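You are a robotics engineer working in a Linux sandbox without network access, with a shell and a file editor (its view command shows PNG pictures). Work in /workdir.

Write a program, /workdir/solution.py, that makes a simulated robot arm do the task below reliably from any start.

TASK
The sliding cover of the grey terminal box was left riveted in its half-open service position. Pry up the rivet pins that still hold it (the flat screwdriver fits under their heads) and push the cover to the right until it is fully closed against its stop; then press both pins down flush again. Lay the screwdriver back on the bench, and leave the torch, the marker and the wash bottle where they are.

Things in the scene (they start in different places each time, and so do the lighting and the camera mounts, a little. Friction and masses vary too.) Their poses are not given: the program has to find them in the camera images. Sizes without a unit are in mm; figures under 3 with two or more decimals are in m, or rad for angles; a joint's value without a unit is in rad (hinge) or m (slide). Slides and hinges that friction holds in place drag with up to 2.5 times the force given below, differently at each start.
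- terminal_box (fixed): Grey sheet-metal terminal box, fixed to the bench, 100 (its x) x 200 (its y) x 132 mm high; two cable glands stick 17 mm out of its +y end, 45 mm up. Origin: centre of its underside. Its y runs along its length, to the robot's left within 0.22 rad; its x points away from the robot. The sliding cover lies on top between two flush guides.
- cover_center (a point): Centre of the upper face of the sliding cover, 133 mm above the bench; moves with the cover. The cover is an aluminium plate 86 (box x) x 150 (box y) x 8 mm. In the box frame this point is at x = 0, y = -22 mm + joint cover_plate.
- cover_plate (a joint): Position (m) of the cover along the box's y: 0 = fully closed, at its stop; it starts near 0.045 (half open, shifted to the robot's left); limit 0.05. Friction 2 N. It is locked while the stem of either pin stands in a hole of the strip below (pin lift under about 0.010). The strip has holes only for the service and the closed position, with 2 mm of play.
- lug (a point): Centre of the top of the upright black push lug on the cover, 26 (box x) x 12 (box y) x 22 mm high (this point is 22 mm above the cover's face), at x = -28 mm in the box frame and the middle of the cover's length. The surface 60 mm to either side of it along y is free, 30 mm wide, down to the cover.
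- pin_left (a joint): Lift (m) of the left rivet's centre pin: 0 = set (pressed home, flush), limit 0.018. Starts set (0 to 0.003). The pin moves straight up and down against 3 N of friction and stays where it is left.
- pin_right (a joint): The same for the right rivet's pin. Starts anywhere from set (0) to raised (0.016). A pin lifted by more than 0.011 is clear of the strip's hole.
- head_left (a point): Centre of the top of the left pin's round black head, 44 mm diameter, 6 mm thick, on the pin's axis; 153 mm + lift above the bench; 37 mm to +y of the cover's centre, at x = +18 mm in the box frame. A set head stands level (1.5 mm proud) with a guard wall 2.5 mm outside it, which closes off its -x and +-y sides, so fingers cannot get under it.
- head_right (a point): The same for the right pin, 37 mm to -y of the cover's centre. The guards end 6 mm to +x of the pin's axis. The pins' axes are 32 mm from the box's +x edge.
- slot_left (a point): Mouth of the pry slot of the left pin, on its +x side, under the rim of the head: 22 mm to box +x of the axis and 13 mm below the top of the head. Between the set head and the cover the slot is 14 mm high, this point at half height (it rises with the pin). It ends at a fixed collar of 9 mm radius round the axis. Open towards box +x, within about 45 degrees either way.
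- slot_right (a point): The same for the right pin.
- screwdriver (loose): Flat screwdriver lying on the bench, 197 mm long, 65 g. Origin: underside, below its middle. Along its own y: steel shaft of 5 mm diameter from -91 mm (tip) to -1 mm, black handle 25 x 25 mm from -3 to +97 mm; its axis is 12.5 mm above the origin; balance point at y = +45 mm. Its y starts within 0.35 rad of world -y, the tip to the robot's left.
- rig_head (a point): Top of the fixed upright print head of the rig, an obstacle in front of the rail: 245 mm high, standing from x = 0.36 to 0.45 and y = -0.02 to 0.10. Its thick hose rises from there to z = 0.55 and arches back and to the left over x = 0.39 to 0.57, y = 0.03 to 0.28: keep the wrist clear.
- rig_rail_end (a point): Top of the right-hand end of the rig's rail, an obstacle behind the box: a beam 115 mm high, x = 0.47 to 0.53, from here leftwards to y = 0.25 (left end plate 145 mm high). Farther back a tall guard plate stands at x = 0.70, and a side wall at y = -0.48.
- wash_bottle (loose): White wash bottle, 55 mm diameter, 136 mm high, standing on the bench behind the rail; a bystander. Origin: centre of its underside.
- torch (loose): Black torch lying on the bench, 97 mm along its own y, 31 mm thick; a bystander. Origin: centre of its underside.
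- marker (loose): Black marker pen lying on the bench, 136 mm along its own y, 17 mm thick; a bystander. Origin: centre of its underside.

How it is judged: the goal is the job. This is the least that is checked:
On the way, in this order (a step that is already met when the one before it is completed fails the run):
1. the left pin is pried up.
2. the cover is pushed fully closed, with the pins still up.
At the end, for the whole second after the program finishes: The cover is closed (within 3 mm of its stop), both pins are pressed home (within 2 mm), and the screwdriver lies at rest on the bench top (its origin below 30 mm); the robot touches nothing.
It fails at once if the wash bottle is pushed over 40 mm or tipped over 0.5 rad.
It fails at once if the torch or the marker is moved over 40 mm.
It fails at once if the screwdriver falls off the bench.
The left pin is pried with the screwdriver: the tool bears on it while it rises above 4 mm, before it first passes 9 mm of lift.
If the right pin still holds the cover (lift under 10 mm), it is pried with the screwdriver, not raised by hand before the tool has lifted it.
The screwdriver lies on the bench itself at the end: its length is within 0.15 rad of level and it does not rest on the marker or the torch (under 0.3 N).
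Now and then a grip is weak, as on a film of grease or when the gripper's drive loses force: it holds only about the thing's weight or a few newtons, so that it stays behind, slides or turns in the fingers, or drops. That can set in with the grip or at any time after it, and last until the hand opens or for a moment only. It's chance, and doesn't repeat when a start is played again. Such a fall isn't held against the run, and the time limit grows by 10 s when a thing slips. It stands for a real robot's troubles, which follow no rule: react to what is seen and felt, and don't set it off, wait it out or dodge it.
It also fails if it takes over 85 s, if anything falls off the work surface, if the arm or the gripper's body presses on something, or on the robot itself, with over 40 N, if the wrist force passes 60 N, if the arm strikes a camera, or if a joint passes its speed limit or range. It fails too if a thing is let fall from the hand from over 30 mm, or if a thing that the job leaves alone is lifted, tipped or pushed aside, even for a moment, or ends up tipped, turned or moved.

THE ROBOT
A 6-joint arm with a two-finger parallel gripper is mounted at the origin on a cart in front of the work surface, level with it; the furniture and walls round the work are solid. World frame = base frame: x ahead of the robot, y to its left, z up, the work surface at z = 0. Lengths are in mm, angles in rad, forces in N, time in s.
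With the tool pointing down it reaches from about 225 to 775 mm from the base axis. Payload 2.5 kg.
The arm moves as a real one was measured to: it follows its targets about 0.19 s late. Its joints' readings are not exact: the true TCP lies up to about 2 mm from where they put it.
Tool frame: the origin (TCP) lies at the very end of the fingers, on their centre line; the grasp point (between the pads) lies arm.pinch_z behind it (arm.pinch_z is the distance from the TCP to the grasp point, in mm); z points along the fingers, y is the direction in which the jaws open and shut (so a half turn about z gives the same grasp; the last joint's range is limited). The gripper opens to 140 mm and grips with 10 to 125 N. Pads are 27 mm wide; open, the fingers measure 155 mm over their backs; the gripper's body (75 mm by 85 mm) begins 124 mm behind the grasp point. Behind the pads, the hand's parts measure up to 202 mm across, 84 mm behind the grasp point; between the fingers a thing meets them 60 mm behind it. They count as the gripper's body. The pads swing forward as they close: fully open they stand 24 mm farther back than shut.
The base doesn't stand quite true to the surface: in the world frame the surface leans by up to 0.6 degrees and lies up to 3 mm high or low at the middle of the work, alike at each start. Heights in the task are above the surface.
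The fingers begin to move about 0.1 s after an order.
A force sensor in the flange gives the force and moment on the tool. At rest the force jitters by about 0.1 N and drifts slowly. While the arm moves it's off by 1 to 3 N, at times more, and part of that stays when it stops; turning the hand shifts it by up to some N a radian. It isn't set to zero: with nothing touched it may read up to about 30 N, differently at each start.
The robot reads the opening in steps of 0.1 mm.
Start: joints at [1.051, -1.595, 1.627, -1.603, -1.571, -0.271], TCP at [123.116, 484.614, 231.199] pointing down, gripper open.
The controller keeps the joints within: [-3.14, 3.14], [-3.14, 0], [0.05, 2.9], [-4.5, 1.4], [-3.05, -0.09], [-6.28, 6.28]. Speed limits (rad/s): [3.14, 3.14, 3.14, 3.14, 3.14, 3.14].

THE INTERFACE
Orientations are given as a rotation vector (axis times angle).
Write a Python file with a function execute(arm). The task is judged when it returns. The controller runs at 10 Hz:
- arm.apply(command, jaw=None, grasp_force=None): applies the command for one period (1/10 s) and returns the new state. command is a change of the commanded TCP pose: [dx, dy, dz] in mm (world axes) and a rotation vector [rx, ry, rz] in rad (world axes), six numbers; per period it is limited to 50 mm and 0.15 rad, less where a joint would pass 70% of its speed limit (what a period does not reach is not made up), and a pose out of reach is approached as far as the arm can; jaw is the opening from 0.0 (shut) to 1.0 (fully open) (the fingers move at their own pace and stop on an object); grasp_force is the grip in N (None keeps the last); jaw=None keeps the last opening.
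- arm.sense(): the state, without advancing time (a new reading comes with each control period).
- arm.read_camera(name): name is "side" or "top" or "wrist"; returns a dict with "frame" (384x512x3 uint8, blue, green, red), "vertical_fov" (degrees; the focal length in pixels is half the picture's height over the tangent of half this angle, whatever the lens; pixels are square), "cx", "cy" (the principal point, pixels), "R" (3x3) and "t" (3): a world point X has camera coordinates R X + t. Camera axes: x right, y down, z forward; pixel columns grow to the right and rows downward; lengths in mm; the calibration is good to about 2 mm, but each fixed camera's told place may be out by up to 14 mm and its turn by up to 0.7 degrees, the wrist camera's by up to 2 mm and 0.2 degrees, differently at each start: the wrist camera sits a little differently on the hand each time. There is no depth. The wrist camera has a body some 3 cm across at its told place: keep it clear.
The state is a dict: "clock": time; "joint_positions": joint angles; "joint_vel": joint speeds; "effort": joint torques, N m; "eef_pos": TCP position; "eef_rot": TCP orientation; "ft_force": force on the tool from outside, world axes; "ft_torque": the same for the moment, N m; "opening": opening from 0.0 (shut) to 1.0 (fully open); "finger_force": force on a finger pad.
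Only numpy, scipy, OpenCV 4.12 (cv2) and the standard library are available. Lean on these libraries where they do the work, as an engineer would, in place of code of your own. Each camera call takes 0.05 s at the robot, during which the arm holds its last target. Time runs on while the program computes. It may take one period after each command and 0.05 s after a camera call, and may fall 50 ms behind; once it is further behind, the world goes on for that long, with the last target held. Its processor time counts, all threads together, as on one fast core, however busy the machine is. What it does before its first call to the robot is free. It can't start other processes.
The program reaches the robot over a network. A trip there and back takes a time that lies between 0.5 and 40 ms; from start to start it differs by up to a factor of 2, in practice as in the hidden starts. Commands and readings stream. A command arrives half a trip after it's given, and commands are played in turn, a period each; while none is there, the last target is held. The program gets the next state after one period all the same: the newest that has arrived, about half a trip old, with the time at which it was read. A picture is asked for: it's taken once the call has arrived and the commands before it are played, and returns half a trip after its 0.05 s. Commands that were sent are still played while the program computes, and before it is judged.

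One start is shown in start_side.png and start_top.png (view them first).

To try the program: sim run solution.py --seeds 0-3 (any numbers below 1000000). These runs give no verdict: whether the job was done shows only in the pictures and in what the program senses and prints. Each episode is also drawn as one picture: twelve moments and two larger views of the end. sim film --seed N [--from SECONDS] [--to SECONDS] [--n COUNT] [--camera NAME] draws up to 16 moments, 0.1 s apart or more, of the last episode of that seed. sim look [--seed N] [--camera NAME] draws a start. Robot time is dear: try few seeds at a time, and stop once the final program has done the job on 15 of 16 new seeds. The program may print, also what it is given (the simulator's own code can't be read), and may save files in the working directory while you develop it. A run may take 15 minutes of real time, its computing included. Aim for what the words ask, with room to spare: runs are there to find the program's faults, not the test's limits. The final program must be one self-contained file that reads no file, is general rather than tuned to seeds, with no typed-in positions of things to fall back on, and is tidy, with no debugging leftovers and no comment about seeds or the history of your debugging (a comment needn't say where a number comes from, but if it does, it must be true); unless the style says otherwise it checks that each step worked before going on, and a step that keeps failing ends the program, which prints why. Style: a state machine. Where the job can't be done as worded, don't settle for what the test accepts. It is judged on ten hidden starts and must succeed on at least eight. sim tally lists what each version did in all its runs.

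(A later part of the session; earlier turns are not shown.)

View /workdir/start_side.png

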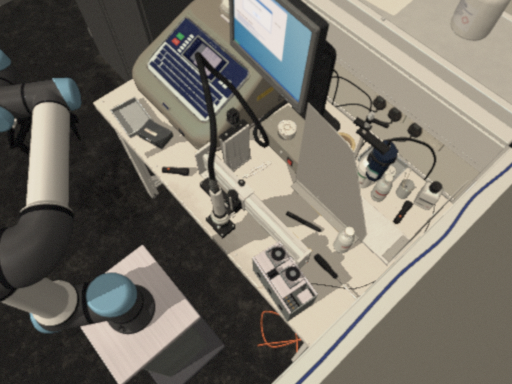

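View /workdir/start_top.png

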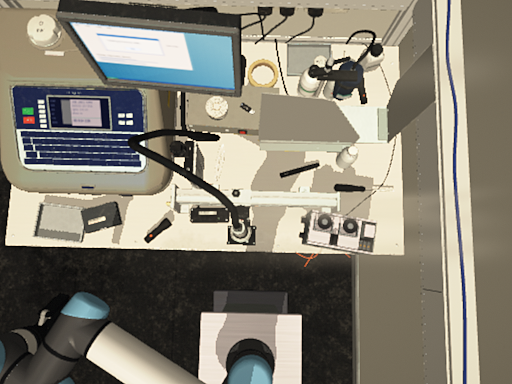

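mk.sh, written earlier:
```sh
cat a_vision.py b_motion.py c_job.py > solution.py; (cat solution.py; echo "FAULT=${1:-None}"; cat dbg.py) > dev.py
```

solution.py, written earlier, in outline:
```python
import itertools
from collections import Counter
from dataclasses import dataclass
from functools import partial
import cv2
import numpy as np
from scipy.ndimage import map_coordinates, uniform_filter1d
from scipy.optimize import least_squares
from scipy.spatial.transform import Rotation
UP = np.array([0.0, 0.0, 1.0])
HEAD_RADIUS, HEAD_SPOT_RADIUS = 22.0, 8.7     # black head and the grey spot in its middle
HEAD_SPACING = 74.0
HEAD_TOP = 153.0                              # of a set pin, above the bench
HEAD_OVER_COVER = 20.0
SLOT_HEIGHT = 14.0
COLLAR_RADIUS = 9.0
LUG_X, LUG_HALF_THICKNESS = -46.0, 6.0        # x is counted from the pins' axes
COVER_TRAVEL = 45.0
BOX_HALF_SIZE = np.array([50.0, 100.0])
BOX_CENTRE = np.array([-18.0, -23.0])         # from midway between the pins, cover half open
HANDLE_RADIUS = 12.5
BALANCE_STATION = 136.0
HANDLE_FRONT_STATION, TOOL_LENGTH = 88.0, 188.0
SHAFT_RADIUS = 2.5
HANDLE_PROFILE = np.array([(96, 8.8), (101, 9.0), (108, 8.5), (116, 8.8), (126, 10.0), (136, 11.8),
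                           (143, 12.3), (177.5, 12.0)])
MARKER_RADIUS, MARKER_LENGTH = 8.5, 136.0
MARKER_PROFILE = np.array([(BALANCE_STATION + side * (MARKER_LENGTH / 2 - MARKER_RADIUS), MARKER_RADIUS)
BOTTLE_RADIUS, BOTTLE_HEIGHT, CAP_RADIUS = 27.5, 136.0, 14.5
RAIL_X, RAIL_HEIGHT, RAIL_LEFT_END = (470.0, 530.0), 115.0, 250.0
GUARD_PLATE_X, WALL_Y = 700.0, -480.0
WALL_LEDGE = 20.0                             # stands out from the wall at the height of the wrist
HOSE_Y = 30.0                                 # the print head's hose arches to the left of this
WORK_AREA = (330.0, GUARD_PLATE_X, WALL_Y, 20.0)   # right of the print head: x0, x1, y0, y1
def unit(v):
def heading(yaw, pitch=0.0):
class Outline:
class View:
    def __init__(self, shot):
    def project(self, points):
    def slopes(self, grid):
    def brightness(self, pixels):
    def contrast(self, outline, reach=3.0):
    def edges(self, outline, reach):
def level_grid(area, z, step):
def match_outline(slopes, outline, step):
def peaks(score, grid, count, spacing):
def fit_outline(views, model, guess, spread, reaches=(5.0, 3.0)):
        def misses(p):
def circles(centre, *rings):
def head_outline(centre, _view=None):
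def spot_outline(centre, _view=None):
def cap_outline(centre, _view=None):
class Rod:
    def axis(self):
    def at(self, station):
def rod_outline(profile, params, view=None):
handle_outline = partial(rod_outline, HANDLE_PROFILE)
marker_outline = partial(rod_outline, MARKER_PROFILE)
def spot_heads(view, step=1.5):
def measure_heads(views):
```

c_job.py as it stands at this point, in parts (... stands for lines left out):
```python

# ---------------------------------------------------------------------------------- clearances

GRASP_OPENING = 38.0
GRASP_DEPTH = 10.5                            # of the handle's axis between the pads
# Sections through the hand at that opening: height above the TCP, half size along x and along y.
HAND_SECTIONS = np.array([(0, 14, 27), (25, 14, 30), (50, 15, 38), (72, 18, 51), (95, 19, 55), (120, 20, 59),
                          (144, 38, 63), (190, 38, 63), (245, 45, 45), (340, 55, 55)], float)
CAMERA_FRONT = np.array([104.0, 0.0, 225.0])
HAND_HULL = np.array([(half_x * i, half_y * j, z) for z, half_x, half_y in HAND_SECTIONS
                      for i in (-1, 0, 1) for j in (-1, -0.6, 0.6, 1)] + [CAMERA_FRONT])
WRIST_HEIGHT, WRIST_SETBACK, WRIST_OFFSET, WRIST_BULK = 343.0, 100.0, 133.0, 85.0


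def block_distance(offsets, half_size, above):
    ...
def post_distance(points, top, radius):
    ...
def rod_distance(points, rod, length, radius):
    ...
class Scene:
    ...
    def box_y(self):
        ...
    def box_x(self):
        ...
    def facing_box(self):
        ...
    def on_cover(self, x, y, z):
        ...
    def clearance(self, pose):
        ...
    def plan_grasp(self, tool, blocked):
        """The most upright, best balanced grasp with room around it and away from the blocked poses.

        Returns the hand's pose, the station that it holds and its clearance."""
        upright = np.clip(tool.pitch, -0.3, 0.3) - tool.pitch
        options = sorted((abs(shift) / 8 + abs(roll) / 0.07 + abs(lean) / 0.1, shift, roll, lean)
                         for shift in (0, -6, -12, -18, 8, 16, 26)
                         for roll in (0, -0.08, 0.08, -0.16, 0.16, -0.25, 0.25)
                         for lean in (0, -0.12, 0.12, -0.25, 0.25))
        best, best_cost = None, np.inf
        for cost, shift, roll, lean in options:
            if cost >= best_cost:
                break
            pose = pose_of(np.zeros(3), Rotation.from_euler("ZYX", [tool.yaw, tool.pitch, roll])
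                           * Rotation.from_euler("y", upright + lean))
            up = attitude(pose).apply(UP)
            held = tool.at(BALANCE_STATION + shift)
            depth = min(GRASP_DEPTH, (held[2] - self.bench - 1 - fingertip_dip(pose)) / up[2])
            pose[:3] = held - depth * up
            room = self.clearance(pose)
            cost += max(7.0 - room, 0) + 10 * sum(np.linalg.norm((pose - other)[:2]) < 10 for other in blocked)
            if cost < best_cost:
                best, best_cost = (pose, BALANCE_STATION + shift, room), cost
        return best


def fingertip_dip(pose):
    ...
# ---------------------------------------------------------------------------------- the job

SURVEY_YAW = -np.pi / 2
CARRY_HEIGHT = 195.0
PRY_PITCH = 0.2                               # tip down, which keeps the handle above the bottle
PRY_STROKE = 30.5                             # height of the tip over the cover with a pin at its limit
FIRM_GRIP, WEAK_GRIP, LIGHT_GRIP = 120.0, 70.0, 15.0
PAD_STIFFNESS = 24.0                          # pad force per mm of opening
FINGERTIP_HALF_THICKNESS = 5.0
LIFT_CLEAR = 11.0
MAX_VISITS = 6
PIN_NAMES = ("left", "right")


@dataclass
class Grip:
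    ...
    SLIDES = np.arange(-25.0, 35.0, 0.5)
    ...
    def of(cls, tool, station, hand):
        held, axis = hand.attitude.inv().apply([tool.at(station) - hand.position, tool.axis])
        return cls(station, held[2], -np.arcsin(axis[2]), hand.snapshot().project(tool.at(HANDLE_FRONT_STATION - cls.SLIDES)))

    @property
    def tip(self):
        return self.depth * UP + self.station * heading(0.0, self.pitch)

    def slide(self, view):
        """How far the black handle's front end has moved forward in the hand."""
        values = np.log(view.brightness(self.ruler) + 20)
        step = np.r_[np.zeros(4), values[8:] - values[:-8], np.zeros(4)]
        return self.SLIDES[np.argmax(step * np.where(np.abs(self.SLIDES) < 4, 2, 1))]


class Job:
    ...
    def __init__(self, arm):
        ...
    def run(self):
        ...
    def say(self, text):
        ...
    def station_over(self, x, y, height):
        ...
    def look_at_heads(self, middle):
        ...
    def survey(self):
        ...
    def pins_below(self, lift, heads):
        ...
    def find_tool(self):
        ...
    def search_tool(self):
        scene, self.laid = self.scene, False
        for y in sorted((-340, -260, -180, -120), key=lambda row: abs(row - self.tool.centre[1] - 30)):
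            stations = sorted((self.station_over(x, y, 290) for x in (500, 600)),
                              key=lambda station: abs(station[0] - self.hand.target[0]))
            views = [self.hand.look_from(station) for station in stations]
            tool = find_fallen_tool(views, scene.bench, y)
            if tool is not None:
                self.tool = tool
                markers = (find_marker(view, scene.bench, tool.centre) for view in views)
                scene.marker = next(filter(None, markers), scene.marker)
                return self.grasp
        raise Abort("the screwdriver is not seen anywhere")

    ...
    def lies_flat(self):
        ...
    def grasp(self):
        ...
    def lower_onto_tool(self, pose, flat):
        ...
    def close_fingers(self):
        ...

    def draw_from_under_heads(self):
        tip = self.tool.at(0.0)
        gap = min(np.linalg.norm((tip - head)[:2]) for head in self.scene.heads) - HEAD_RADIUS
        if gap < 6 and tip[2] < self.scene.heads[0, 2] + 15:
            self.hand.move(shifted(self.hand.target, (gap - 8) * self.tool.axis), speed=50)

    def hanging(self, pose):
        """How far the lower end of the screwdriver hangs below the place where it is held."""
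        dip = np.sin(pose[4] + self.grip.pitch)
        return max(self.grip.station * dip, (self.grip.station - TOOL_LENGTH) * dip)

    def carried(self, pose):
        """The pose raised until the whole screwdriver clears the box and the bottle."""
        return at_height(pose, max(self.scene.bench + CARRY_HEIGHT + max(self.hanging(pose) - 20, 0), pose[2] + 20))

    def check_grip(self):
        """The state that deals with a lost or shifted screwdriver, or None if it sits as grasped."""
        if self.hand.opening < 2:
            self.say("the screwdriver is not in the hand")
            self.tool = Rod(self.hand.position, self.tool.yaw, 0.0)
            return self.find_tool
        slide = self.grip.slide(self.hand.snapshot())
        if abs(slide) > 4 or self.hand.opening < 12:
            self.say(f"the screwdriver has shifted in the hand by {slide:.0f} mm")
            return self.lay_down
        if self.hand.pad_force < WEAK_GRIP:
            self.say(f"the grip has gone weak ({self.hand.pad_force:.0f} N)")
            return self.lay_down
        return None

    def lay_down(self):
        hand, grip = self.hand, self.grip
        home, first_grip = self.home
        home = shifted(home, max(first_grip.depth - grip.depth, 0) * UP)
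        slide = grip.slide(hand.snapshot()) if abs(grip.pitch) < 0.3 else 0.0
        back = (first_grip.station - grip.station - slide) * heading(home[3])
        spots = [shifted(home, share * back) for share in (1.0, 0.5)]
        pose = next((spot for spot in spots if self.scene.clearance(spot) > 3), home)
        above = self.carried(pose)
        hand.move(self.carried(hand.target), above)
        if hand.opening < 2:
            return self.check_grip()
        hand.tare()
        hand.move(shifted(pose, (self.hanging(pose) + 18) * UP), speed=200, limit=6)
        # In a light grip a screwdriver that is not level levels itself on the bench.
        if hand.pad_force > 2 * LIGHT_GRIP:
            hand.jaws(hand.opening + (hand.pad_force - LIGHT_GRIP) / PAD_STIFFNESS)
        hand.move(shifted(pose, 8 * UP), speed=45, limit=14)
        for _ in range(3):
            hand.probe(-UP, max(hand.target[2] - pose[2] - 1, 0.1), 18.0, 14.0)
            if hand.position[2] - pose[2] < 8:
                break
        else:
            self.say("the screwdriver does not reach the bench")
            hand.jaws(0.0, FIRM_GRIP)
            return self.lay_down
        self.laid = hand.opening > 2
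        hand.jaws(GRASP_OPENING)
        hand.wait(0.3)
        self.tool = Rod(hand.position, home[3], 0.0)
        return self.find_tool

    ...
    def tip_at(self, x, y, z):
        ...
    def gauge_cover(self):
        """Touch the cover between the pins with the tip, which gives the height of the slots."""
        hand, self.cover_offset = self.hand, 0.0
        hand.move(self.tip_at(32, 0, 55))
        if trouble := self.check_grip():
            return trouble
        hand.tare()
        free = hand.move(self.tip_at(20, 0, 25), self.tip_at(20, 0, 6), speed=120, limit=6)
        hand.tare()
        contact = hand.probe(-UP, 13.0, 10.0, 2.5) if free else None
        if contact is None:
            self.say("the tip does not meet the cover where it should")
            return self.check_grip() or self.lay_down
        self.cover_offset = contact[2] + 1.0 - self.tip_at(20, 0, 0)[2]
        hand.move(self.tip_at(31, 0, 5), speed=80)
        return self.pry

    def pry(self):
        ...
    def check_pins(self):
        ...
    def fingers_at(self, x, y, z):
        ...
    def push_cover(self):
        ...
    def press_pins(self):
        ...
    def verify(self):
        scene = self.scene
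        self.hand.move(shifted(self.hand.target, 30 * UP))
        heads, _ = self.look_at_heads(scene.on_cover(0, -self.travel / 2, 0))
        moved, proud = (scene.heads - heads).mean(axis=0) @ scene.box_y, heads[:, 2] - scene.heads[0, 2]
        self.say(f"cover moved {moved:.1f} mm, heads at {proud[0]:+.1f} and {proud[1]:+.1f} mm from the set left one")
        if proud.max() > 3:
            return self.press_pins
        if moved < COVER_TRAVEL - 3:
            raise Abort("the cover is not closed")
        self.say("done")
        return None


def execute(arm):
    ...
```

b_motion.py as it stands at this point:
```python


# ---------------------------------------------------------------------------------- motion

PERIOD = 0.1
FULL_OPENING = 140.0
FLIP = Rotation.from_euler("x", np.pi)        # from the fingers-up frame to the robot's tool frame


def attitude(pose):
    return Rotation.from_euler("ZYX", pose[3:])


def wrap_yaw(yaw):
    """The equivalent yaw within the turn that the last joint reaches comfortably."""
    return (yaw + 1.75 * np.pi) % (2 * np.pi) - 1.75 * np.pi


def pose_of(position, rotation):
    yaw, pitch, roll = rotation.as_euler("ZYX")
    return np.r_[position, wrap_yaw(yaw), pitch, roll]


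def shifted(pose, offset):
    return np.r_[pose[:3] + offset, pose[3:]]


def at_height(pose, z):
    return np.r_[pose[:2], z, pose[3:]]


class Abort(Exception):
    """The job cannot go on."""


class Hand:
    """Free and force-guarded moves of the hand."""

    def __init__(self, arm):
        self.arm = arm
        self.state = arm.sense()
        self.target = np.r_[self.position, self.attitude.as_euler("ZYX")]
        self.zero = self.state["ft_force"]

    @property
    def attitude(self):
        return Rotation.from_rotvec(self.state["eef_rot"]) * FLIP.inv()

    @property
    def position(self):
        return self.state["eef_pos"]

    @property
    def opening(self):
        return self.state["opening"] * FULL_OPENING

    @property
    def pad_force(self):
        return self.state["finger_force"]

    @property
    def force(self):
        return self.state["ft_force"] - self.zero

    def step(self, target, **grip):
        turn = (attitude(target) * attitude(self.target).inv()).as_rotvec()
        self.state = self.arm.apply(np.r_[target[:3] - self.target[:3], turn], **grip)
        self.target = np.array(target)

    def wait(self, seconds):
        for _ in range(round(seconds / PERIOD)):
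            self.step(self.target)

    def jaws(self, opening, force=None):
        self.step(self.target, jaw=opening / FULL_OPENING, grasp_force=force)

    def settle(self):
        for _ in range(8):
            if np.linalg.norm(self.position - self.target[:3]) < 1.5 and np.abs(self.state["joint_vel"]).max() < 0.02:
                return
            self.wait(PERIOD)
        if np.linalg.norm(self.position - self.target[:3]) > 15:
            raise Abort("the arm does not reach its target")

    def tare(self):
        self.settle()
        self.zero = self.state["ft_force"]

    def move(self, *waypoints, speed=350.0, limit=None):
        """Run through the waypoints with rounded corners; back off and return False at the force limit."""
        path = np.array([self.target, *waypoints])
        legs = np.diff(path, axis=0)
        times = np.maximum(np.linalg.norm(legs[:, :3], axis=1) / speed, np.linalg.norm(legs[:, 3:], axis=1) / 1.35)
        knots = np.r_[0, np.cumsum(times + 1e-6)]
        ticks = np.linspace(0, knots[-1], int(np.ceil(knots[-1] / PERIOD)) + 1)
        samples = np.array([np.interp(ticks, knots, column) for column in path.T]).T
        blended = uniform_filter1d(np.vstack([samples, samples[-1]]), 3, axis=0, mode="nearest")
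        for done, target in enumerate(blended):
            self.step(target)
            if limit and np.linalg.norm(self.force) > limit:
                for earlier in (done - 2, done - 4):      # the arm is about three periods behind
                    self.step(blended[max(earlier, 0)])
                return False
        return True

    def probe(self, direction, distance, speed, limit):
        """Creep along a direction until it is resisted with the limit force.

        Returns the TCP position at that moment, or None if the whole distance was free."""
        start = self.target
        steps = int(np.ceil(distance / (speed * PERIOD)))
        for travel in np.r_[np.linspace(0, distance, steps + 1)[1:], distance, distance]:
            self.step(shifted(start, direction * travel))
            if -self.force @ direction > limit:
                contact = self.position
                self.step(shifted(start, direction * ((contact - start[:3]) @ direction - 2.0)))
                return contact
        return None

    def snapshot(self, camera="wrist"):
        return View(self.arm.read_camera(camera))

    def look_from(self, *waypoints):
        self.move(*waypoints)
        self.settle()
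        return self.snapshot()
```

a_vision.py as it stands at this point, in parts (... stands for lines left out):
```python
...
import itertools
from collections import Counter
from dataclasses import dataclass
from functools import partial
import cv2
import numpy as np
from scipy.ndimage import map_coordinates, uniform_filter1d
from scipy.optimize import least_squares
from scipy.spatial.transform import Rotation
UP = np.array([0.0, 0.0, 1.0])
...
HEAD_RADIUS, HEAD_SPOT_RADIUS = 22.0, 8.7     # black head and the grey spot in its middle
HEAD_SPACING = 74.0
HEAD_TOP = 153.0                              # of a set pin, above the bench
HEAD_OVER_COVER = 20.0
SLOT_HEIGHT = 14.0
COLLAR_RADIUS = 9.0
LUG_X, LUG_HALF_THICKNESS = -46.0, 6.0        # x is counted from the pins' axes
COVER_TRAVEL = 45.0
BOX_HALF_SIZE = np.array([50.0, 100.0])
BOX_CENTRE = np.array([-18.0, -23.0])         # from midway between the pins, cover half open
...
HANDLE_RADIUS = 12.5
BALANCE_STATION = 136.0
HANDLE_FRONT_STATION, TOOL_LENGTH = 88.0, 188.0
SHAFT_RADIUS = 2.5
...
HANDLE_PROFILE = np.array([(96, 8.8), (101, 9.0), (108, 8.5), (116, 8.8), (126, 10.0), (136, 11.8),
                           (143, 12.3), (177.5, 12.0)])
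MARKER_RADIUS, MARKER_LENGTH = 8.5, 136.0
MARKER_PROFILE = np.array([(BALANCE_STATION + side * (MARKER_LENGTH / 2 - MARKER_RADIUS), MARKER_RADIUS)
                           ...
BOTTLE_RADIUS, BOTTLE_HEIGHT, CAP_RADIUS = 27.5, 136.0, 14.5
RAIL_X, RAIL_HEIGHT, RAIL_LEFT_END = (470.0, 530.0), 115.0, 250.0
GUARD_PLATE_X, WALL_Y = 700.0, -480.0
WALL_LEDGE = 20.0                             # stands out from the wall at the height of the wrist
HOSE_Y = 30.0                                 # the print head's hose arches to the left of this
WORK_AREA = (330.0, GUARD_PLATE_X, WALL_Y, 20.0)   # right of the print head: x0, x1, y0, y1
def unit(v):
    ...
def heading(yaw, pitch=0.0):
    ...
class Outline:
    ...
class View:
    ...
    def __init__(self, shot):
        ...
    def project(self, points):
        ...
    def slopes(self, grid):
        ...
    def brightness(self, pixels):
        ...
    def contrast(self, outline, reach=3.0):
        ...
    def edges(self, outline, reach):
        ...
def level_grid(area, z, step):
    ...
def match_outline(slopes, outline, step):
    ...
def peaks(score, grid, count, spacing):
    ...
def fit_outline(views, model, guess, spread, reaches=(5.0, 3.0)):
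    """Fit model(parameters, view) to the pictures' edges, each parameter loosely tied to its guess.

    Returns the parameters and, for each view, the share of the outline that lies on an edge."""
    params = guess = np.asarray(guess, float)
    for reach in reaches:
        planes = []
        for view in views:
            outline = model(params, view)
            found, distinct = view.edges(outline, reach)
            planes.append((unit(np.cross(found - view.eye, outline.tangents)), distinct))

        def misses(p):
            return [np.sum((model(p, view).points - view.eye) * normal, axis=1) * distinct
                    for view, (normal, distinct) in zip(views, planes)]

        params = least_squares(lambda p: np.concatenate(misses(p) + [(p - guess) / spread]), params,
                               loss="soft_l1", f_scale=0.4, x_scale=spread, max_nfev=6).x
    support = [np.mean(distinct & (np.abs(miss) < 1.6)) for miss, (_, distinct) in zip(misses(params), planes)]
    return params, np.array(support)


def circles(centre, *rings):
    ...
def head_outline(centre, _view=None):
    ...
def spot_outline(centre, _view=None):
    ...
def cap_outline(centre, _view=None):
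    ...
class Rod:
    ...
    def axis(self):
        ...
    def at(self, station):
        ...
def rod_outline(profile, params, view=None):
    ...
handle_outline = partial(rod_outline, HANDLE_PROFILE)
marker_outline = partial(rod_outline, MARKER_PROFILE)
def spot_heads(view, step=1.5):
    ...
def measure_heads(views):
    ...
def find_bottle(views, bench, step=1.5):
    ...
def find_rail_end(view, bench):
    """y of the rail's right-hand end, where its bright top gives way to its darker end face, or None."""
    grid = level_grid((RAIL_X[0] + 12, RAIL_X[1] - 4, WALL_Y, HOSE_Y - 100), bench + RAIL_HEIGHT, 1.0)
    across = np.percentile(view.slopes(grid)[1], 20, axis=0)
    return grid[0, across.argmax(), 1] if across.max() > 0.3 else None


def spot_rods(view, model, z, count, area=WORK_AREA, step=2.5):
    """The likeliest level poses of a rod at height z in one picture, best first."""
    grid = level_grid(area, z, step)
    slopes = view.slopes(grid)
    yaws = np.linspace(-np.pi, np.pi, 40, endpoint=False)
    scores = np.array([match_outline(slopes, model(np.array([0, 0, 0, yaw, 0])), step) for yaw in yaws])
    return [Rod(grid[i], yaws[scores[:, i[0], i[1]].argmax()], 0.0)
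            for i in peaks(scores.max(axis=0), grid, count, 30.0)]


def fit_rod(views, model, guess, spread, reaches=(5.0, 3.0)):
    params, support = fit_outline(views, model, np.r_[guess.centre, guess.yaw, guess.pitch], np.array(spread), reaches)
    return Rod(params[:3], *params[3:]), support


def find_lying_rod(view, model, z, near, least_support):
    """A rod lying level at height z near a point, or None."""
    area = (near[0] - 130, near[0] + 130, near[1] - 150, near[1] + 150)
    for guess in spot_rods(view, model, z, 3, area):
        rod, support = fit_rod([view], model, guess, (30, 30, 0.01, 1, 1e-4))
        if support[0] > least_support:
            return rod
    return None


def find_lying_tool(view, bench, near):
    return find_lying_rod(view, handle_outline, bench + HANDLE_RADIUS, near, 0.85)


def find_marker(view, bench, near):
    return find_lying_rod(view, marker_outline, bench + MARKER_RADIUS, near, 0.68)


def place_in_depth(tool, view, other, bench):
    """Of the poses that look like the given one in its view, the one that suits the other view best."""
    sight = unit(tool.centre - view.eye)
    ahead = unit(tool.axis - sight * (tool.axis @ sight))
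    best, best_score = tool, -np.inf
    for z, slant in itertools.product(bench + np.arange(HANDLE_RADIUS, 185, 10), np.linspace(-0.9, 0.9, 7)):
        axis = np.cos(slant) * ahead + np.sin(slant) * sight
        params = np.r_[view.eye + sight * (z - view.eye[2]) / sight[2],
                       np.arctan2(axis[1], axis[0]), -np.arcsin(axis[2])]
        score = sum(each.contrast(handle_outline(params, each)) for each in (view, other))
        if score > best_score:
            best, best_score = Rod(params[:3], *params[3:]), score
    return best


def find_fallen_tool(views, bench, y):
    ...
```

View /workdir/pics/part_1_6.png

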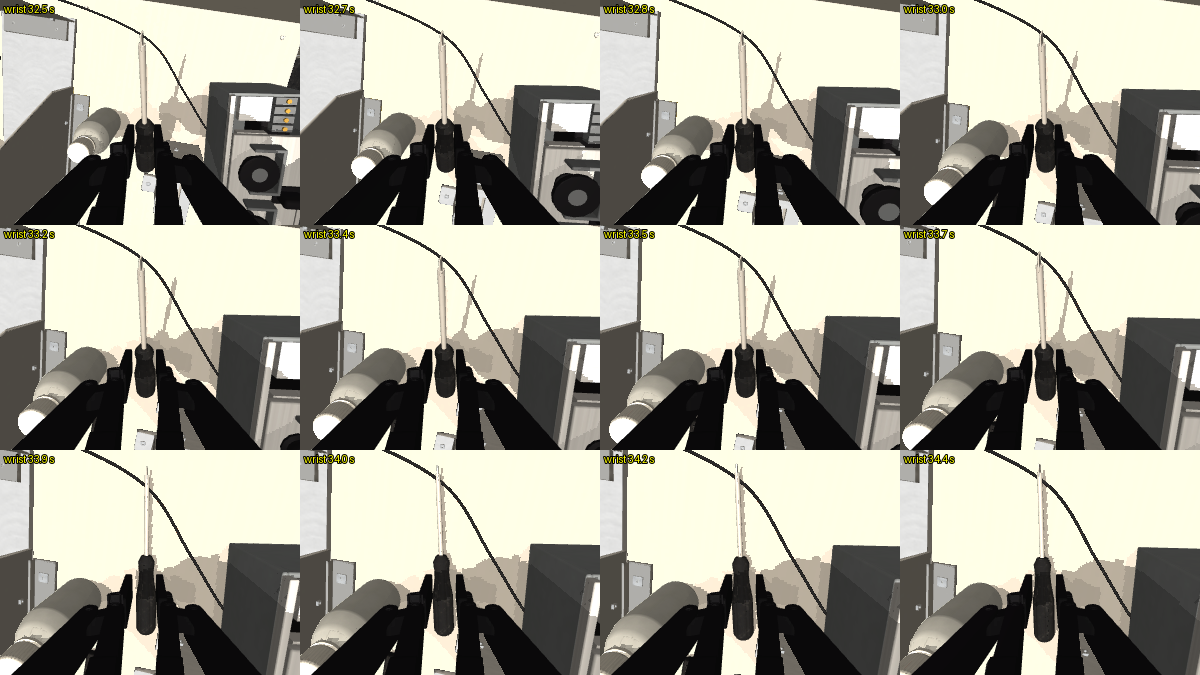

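```bash
cd /workdir; python3 - <<'E'
def sub(s,a,b):
    assert s.count(a)==1,(s.count(a),a); return s.replace(a,b)
s=open('c_job.py').read()
a=s.index("        above = self.carried(pose)"); b=s.index("        for _ in range(3):\n            hand.probe(-UP, max(hand")
s=s[:a]+'''        # A slanted screwdriver lands on its lower end and, in a light grip, pivots level about it.
        slant = pose[4] + grip.pitch
        arc = [shifted(pose, grip.lower_end(slant) * (heading(pose[3]) - heading(pose[3], angle)) + 8 * UP)
               for angle in np.linspace(slant, 0, 4)]
        hand.move(self.carried(hand.target), self.carried(at_height(arc[0], pose[2])))
        if hand.opening < 2:
            return self.check_grip()
        hand.tare()
        hand.move(shifted(arc[0], 10 * UP), speed=200, limit=6)
        hand.ease_grip(LIGHT_GRIP)
        hand.move(*arc, speed=35, limit=14)
'''+s[b:]
a=s.index("    def hanging"); b=s.index("    def check_grip")
s=s[:a]+'''    def carried(self, pose):
        """The pose raised until the whole screwdriver clears the box and the bottle."""
        slant = pose[4] + self.grip.pitch
        hanging = self.grip.lower_end(slant) * np.sin(slant)
        return at_height(pose, max(self.scene.bench + CARRY_HEIGHT + max(hanging - 20, 0), pose[2] + 20))

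'''+s[b:]
s=sub(s,'''    def slide(self, view):''','''    def lower_end(self, slant):
        """How far ahead of the pads the screwdriver's lower end lies when it dips by the given angle."""
        return self.station if slant > 0 else self.station - TOOL_LENGTH

    def slide(self, view):''')
s=sub(s,"PAD_STIFFNESS = 24.0                          # pad force per mm of opening\n","")
s=sub(s,"(0, -6, -12, -18, 8, 16, 26)","(0, -6, -12, -18, -26, -35, 8, 16, 26)")
s=sub(s,'''        if self.hand.opening < 2:
            self.say("the screwdriver is not''','''        if self.hand.pad_force < 1:
            self.hand.wait(0.3)
        if self.hand.opening < 2:
            self.say("the screwdriver is not''') if False else s
open('c_job.py','w').write(s)
s=open('b_motion.py').read()
s=sub(s,"FULL_OPENING = 140.0\n","FULL_OPENING = 140.0\nPAD_STIFFNESS = 24.0                          # pad force per mm of opening\n")
s=sub(s,'''    def settle(self):''','''    def ease_grip(self, force):
        """The drive is self-locking, so the fingers must back off before they close with less force."""
        if self.pad_force > 2 * force:
            self.jaws(self.opening + (self.pad_force - force) / PAD_STIFFNESS)
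            self.wait(PERIOD)
        self.jaws(0.0, force)

    def settle(self):''')
open('b_motion.py','w').write(s)
E
sh mk.sh "('pry',2.4,5)"; sim run dev.py --seeds 6,12 | grep -v drawn; sh mk.sh "('gauge_cover',1.0,5)"; sim run dev.py --seeds 10 | grep -v drawn;  sh mk.sh "('gauge_cover',3.8,4)"; sim run dev.py --seeds 14 | grep -v drawn
```

```text
seed 6: ran (84.69 s, 0.7 s of it while the program computed)
  peaks (forces smoothed over 0.04 s; joint_speed as a share of its limit): {'wrist_N': 24.5, 'joint_speed': 0.48}
  printed:
    0.0 survey | 5.9 grasp | 9.6 close_fingers | 11.2 gauge_cover | 15.9 pry | 20.1 the left pin did not rise | 20.1 the screwdriver is not in the hand | 20.1 find_tool | 22.1 search_tool | 24.3 grasp | 28.4 close_fingers | 29.9 lay_down | 36.4 find_tool | 38.0 grasp | 41.3 close_fingers | 42.9 gauge_cover | 47.5 pry | 51.7 pry | 56.4 lay_down | 61.4 find_tool | 63.0 check_pins | 65.1 heads raised by 15.7 and 14.9 | 65.1 push_cover | 71.6 the cover has moved 44.6 mm | 71.6 press_pins | 80.1 verify | 83.3 cover moved 45.2 mm, heads at -2.8 and -3.4 mm from the set left one | 83.3 done | 
     4.5 [ 420.13 -223.73  159.98  429.88 -297.06  159.86] [ 642.93 -274.53  140.48] -259.0 (array([ 561.19, -301.74,    3.71,   -1.43,    0.  ,    0.08]), 136.0, np.float64(9.5)) floor 0.5556632272287976 cov -2.8206746327049075
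    log r24 end 83.3417
seed 12: ran (24.18 s, 0.32 s of it while the program computed)
  peaks (forces smoothed over 0.04 s; joint_speed as a share of its limit): {'wrist_N': 16.89, 'joint_speed': 0.47}
  printed:
    0.0 survey | 5.9 grasp | 9.8 close_fingers | 11.4 gauge_cover | 16.1 pry | 20.4 the left pin did not rise | 20.4 the screwdriver is not in the hand | 20.4 find_tool | 22.6 grasp | Stopped: there is no room to grasp the screwdriver
    
     5.0 [ 434.73 -155.37  160.47  423.34 -228.57  171.27] [ 654.45 -298.62  140.97] -260.0 (array([ 581.74, -309.82,    6.64,   -1.84,    0.12,    0.16]), 130.0, np.float64(5.8)) floor -0.3130864477363333 cov -3.7754106389736535
    log r23 end 22.8833
2 run
seed 10: ran (76.86 s, 1.04 s of it while the program computed)
  peaks (forces smoothed over 0.04 s; joint_speed as a share of its limit): {'wrist_N': 33.13, 'joint_speed': 0.47}
  printed:
    0.0 survey | 6.0 grasp | 9.5 close_fingers | 11.1 gauge_cover | 12.6 the screwdriver has shifted in the hand by 10 mm | 12.6 lay_down | 14.1 the screwdriver is not in the hand | 14.1 find_tool | 15.1 search_tool | 17.4 grasp | 22.0 close_fingers | 23.7 lay_down | 29.6 find_tool | 31.0 grasp | 34.4 close_fingers | 36.0 gauge_cover | 40.4 pry | 44.5 pry | 49.2 lay_down | 54.1 find_tool | 55.6 check_pins | 57.9 heads raised by 16.2 and 16.0 | 57.9 push_cover | 64.5 the cover has moved 44.6 mm | 64.5 press_pins | 72.2 verify | 75.4 cover moved 44.7 mm, heads at -1.7 and -2.3 mm from the set left one | 75.4 done | 
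     1.5 [ 423.55 -144.41  156.96  433.84 -217.7   165.82] [ 645.81 -288.92  137.46] -259.0 (array([ 560.11, -312.45,    3.56,   -1.53,   -0.  ,    0.08]), 136.0, np.float64(9.6)) floor 0.4036970415669958 cov 0.21257567166267677
    log r25 end 75.5
1 run
seed 14: ran (101.13 s, 2.6 s of it while the program computed)
  peaks (forces smoothed over 0.04 s; joint_speed as a share of its limit): {'wrist_N': 22.35, 'joint_speed': 0.44}
  printed:
    0.0 survey | 5.8 find_tool | 6.8 search_tool | 9.0 grasp | 13.3 close_fingers | 14.8 gauge_cover | 19.8 pry | 24.0 pry | 28.6 lay_down | 33.9 find_tool | 35.5 search_tool | 37.7 grasp | 41.8 close_fingers | 43.4 lay_down | 47.1 find_tool | 48.7 search_tool | 50.9 grasp | 55.0 close_fingers | 56.5 lay_down | 60.2 find_tool | 61.9 search_tool | 64.1 grasp | 68.2 close_fingers | 69.7 lay_down | 73.5 find_tool | 75.0 search_tool | 77.3 grasp | 81.4 close_fingers | 83.0 lay_down | 86.7 find_tool | 88.3 search_tool | 90.5 grasp | 94.5 close_fingers | 96.1 lay_down | Stopped: step 'find_tool' keeps failing
    
     3.1 [ 436.7  -165.07  158.56  420.59 -237.39  167.12] [ 639.9  -281.46  139.06] -259.0 (array([ 563.47, -311.9 ,    5.6 ,   -1.41,    0.  ,    0.16]), 136.0, np.float64(7.5)) floor 0.2993839354309358 cov -1.9166296377220533
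    log r26 end 99.825
1 run
```

```bash
cd /workdir; cat > t4.py <<'E'
from solution import *
import pickle,sys
np.set_printoptions(precision=2,suppress=True)
o=[]
for k,t,bench,near in ((26,5.5,3.1,(555,-295)),(26,6.7,3.1,(555,-295)),(26,35.3,3.1,(555,-295)),(23,22.3,5,(590,-200))):
    ims,log=pickle.load(open('d/r%d.pkl'%k,'rb'))
    n,c,s=min(ims,key=lambda a:abs(a[2]['clock']-t)); v=View(c)
    im=cv2.resize(c['frame'],None,fx=4,fy=4,interpolation=cv2.INTER_CUBIC)
    area = (near[0] - 130, near[0] + 130, near[1] - 150, near[1] + 150)
    for j,g in enumerate(spot_rods(v,handle_outline,bench+12.5,3,area)):
        r,su=fit_rod([v],handle_outline,g,(30,30,.01,1,1e-4)); print(k,t,r,su)
        if j==0:
            ol=handle_outline(np.r_[r.centre,r.yaw,0],v); f,d=v.edges(ol,3.)
            for p,q,dd in zip(v.project(ol.points),v.project(f),d):
                cv2.circle(im,tuple((p*4+1.5).astype(int)),1,(0,255,0),-1); cv2.circle(im,tuple((q*4+1.5).astype(int)),2,(0,0,255) if dd else (255,0,0),-1)
            u=(v.project(r.centre)*4).astype(int)
    im=cv2.copyMakeBorder(im,400,400,400,400,0); o.append(im[u[1]+100:u[1]+700,u[0]+150:u[0]+650])
print(find_marker(v,5,r.centre))
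cv2.imwrite('z.png',cv2.hconcat(o))
E
python3 t4.py | sed 's/np.float64//g'
```

View /workdir/z.png

```text
26 5.5 Rod(centre=array([ 562.55, -312.3 ,   15.6 ]), yaw=(-1.4089144099186082), pitch=(8.052749885377871e-09)) [0.72]
26 5.5 Rod(centre=array([ 566.48, -337.45,   15.6 ]), yaw=(-1.4657537260308278), pitch=(1.5832194898022946e-08)) [0.35]
26 5.5 Rod(centre=array([ 559.8, -288.6,   15.6]), yaw=(1.7242041643445138), pitch=(-7.891796044974515e-09)) [0.44]
26 6.7 Rod(centre=array([ 562.66, -312.3 ,   15.6 ]), yaw=(-1.4111554390709848), pitch=(6.179943251863957e-08)) [0.74]
26 6.7 Rod(centre=array([ 557.65, -287.71,   15.6 ]), yaw=(1.8030184645882152), pitch=(-3.340833094893606e-08)) [0.46]
26 6.7 Rod(centre=array([ 566.41, -334.76,   15.6 ]), yaw=(-1.4528503399108728), pitch=(4.321388251568626e-08)) [0.33]
26 35.3 Rod(centre=array([ 563.12, -311.16,   15.6 ]), yaw=(-1.4072418482577467), pitch=(1.0205038075568302e-07)) [0.81]
26 35.3 Rod(centre=array([ 559.07, -286.37,   15.6 ]), yaw=(-1.36571173520183), pitch=(2.2427347994763223e-08)) [0.3]
26 35.3 Rod(centre=array([ 567.02, -338.76,   15.6 ]), yaw=(-1.4732933368214893), pitch=(3.5542155923803336e-08)) [0.43]
23 22.3 Rod(centre=array([ 564.29, -168.86,   17.5 ]), yaw=(1.709648088444284), pitch=(2.7462248490331337e-08)) [1.]
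23 22.3 Rod(centre=array([ 644.12, -124.06,   17.5 ]), yaw=(2.119098226154775), pitch=(1.4790866968181803e-08)) [0.63]
23 22.3 Rod(centre=array([ 658.38, -156.85,   17.5 ]), yaw=(-1.0133497014039057), pitch=(2.2354222504438584e-08)) [0.46]
Rod(centre=array([ 652.33, -140.28,   13.5 ]), yaw=(-1.0652588550898403), pitch=(1.1992331081662674e-08))
```

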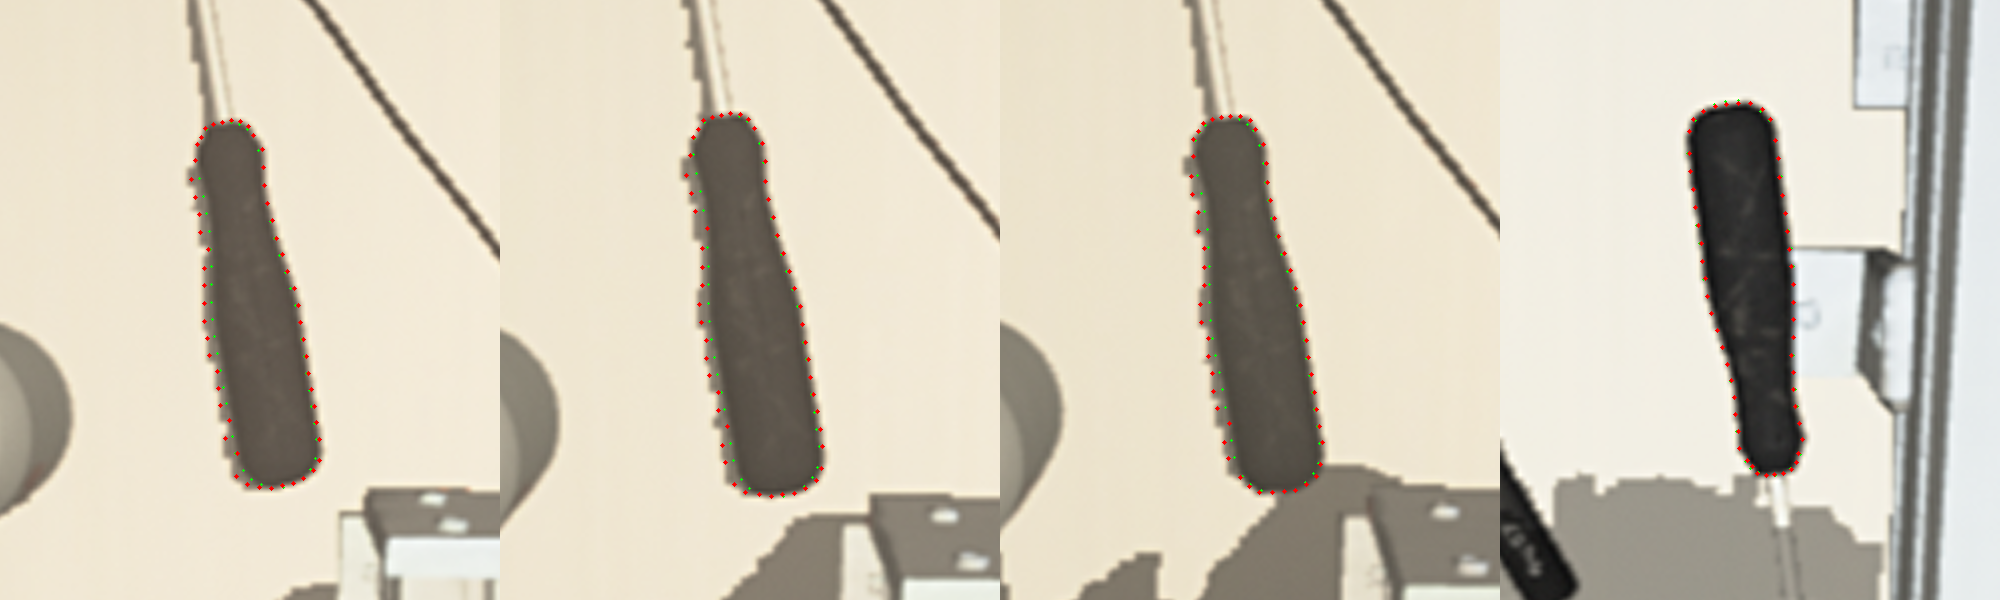

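```bash
cd /workdir; python3 - <<'E'
def sub(s,a,b):
    assert s.count(a)==1,(s.count(a),a); return s.replace(a,b)
s=open('a_vision.py').read()
s=sub(s,'''    support = [np.mean(distinct & (np.abs(miss) < 1.6)) for miss, (_, distinct) in zip(misses(params), planes)]
    return params, np.array(support)''','''    return params, np.array([view.edges(model(params, view), 0.8)[1].mean() for view in views])''')
a=s.index("def find_lying_rod"); b=s.index("def place_in_depth")
s=s[:a]+'''def lying_rods(view, model, z, near):
    """Fits of a rod lying level at height z near a point, as (rod, support), the likeliest first."""
    area = (near[0] - 130, near[0] + 130, near[1] - 150, near[1] + 150)
    for guess in spot_rods(view, model, z, 3, area):
        rod, support = fit_rod([view], model, guess, LEVEL_FIT)
        yield rod, support[0]


def support_as_marker(view, rod, bench):
    """How well the marker would explain what was taken for the handle."""
    guesses = (Rod(np.r_[rod.at(station)[:2], bench + MARKER_RADIUS], rod.yaw, 0.0) for station in (120, 156))
    return max(fit_rod([view], marker_outline, guess, LEVEL_FIT)[1][0] for guess in guesses)


def find_lying_tool(view, bench, near):
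    """The screwdriver lying flat on the bench near a point, or None."""
    return next((rod for rod, support in lying_rods(view, handle_outline, bench + HANDLE_RADIUS, near)
                 if support > 0.85 and support > support_as_marker(view, rod, bench)), None)


def find_marker(view, bench, near):
    """The marker lying near a point, or None."""
    return next((rod for rod, support in lying_rods(view, marker_outline, bench + MARKER_RADIUS, near)
                 if support > 0.75), None)


'''+s[b:]
s=sub(s,"def spot_rods(","LEVEL_FIT = (30, 30, 0.01, 1, 1e-4)           # spreads that hold a rod's height and pitch\n\n\ndef spot_rods(")
open('a_vision.py','w').write(s)
s=open('c_job.py').read()
s=sub(s,"(340, 55, 55)","(340, 48, 48)")
s=sub(s,"(0, -0.08, 0.08, -0.16, 0.16, -0.25, 0.25)","(0, -0.08, 0.08, -0.16, 0.16, -0.21, 0.21, -0.26, 0.26)")
s=sub(s,"        scene, self.laid = self.scene, False\n","        scene = self.scene\n")
s=sub(s,'''            if tool is not None:
                self.tool = tool
                markers''','''            if tool is not None:
                stayed = np.linalg.norm((tool.centre - self.tool.centre)[:2]) < 50
                self.tool = tool
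                self.laid = self.laid and stayed and self.lies_flat()
                markers''')
s=sub(s,'''scene.marker)
                return self.grasp''','''scene.marker)
                return self.check_pins if self.laid and not self.to_pry else self.grasp''')
s=sub(s,"hand.probe(-UP, 13.0, 10.0, 2.5)","hand.probe(-UP, 14.0, 10.0, 2.5)")
open('c_job.py','w').write(s)
E
sh mk.sh; cat > t5.py <<'E'
from solution import *
import pickle,sys,glob
from multiprocessing import Pool
def f(k):
    ims,log=pickle.load(open('d/r%d.pkl'%k,'rb')); out=[]
    for n,c,s in ims:
        p=s['eef_pos']
        if n=='wrist' and s['opening']>.24 and p[0]>540 and p[2]>190 and abs(s['eef_rot'][0]+s['eef_rot'][1])<.05:
            v=View(c); r=[(round(su,2),round(support_as_marker(v,rod,2.5),2),int(rod.centre[0]),int(rod.centre[1])) for rod,su in lying_rods(v,handle_outline,15,(p[0],p[1]-50)) if su>.72]
            g=level_grid((557,700,-480,20),139,1.5); sc=match_outline(v.slopes(g),cap_outline(np.zeros(3)),1.5)
            b=[round(fit_outline([v],cap_outline,g[i],np.array([10,10,.01]),(3.,))[1][0],2) for i in peaks(sc,g,3,14.5)] if s['clock']<6.2 else ''
            out.append('%d %.1f %s %s'%(k,s['clock'],r,b))
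    return '\n'.join(out)
print('\n'.join(Pool(4).map(f,range(1,27))).replace('np.float64',''))
E
OMP_NUM_THREADS=1 python3 t5.py
```

```text
1 6.3 [((1.0), (0.59), 566, -317), ((0.74), (0.54), 447, -184)] 
1 7.3 [((1.0), (0.52), 566, -317)] 
1 27.9 [((1.0), (0.54), 567, -317)] 
2 6.2 [((1.0), (0.56), 584, -303)] 
2 7.2 [((1.0), (0.56), 584, -302)] 
2 33.1 [((1.0), (0.43), 582, -303)] 
3 6.3 [] 
3 7.6 [((1.0), (0.57), 622, -100)] 
3 14.0 [((1.0), (0.59), 624, -100)] 
3 33.0 [((1.0), (0.57), 624, -97)] 
4 6.1 [((1.0), (0.54), 568, -307), ((0.72), (0.76), 610, -156)] [(1.0), (0.54), (0.0)]
4 7.1 [((1.0), (0.46), 568, -306)] 
4 23.6 [((1.0), (0.56), 567, -307)] 
4 46.5 [((1.0), (0.43), 567, -305)] 
5 6.3 [((1.0), (0.61), 565, -318), ((0.83), (0.74), 611, -161)] 
5 7.3 [((1.0), (0.57), 565, -319)] 
5 30.7 [((1.0), (0.59), 564, -317)] 
6 6.3 [((1.0), (0.7), 569, -307)] 
6 7.3 [((1.0), (0.52), 570, -306)] 
6 32.2 [((1.0), (0.72), 569, -306)] 
7 6.2 [((1.0), (0.59), 560, -301), ((0.81), (0.69), 617, -152)] 
7 7.2 [((1.0), (0.63), 560, -301)] 
7 32.1 [((1.0), (0.59), 560, -300)] 
8 6.2 [((1.0), (0.63), 548, -315), ((0.8), (0.67), 608, -161), ((0.72), (0.52), 539, -288)] 
8 7.4 [] 
8 8.5 [] 
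8 12.0 [] 
8 13.9 [((1.0), (0.59), 548, -315)] 
8 40.9 [((1.0), (0.7), 547, -314), ((0.74), (0.67), 533, -276)] 
9 6.3 [((1.0), (0.63), 571, -312), ((0.72), (0.76), 621, -167)] 
9 7.3 [((1.0), (0.59), 572, -312)] 
9 27.4 [((1.0), (0.59), 572, -311)] 
10 6.3 [((0.83), (0.65), 456, -180)] 
10 7.6 [((1.0), (0.59), 628, -86)] 
10 32.4 [((1.0), (0.61), 628, -85), ((0.74), (0.57), 638, -49)] 
11 6.2 [((1.0), (0.61), 581, -306), ((0.87), (0.85), 615, -160)] 
11 7.2 [((1.0), (0.63), 581, -306), ((0.8), (0.74), 621, -161)] 
11 32.0 [((1.0), (0.56), 583, -305)] 
12 6.4 [((1.0), (0.56), 545, -314), ((0.72), (0.5), 540, -286)] 
12 7.6 [] 
12 8.7 [((0.72), (1.0), 613, -160)] 
12 12.4 [] 
12 14.4 [((1.0), (0.54), 545, -314)] 
12 41.2 [((1.0), (0.61), 547, -314)] 
13 6.3 [((1.0), (0.7), 569, -307), ((0.74), (0.59), 607, -160)] 
13 22.4 [((0.89), (0.63), 576, -148)] 
13 23.5 [((0.91), (0.59), 576, -148), ((0.74), (0.46), 519, -188)] 
13 27.5 [] 
13 29.3 [((1.0), (0.57), 575, -136)] 
13 59.9 [((1.0), (0.63), 562, -322)] 
14 6.3 [((1.0), (0.57), 566, -317), ((0.74), (0.54), 447, -184)] 
14 23.0 [] 
14 24.1 [] 
14 27.7 [((0.78), (0.37), 575, -131)] 
14 40.3 [((1.0), (0.56), 562, -265)] 
14 59.2 [((1.0), (0.61), 567, -316)] 
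15 6.1 [((1.0), (0.52), 577, -318)] [(1.0), (0.6), (0.1)]
15 21.6 [((0.76), (0.59), 618, -210)] 
15 22.8 [((0.78), (0.5), 602, -217)] 
16 5.9 [((1.0), (0.57), 560, -301)] [(1.0), (0.54), (0.23)]
16 22.1 [((0.89), (0.52), 602, -211), ((0.76), (0.83), 625, -103)] 
16 23.3 [((0.76), (0.94), 623, -113), ((0.81), (0.5), 601, -212)] 
17 5.8 [((1.0), (0.59), 555, -314), ((0.8), (0.76), 611, -169)] [(1.0), (0.23), (0.0)]
17 21.6 [((1.0), (0.54), 572, -204)] 
17 36.1 [((1.0), (0.69), 555, -314)] 
17 61.9 [((1.0), (0.65), 556, -312)] 
18 6.1 [((1.0), (0.52), 577, -318)] [(1.0), (0.6), (0.1)]
18 21.7 [((0.78), (0.56), 601, -216)] 
18 22.9 [((0.8), (0.48), 602, -218)] 
18 35.6 [((1.0), (0.52), 578, -315)] 
18 59.8 [((1.0), (0.63), 577, -317)] 
19 6.0 [((1.0), (0.57), 555, -299), ((0.76), (0.39), 550, -271)] [(1.0), (0.54), (0.44)]
19 27.4 [((1.0), (0.52), 577, -284)] 
19 37.6 [((1.0), (0.48), 553, -298)] 
20 6.0 [((1.0), (0.65), 557, -310), ((0.72), (0.56), 612, -151)] [(1.0), (0.65), (0.27)]
20 27.4 [((1.0), (0.57), 564, -265)] 
20 38.0 [((1.0), (0.67), 558, -309)] 
21 6.0 [((1.0), (0.56), 559, -312), ((0.8), (0.54), 452, -183)] [(0.98), (0.6), (0.46)]
21 16.9 [((1.0), (0.56), 610, -278)] 
22 6.1 [] [(1.0), (0.6), (0.06)]
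22 7.5 [((1.0), (0.63), 597, -88), ((0.76), (0.63), 590, -58)] 
22 16.5 [((0.81), (0.35), 581, -226)] 
22 17.7 [((1.0), (0.57), 581, -226)] 
22 43.9 [((1.0), (0.59), 597, -86), ((0.76), (0.61), 593, -58)] 
23 6.0 [((1.0), (0.56), 582, -304), ((0.76), (0.89), 614, -165)] [(1.0), (0.6), (0.65)]
23 22.6 [((1.0), (0.44), 564, -168)] 
24 5.9 [((1.0), (0.57), 560, -301)] [(1.0), (0.54), (0.23)]
24 22.1 [((0.89), (0.52), 602, -211), ((0.76), (0.83), 625, -103)] 
24 23.3 [((0.76), (0.93), 622, -113), ((0.8), (0.48), 601, -212)] 
24 38.1 [((1.0), (0.61), 559, -294)] 
24 63.1 [((1.0), (0.61), 560, -301)] 
25 6.1 [((1.0), (0.57), 559, -312), ((0.8), (0.54), 452, -183)] [(0.98), (0.6), (0.46)]
25 15.2 [((0.81), (0.44), 655, -224)] 
25 16.4 [((0.81), (0.54), 638, -226)] 
25 31.0 [((1.0), (0.48), 569, -306)] 
25 55.7 [((1.0), (0.63), 561, -311)] 
26 5.8 [((1.0), (0.63), 562, -312)] [(1.0), (0.54), (0.17)]
26 6.9 [((1.0), (0.61), 562, -312)] 
26 8.0 [((1.0), (0.63), 563, -311)] 
26 35.5 [((1.0), (0.61), 563, -311)] 
26 36.7 [((1.0), (0.54), 562, -310)] 
26 48.8 [((1.0), (0.63), 563, -310)] 
26 49.9 [((1.0), (0.61), 562, -310)] 
26 61.9 [((1.0), (0.65), 562, -311)] 
26 63.1 [((1.0), (0.59), 561, -310)] 
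26 75.1 [((1.0), (0.65), 562, -311)] 
26 76.3 [((1.0), (0.59), 562, -310)] 
26 88.4 [((1.0), (0.65), 562, -311)] 
26 89.5 [((1.0), (0.59), 561, -310)]
```

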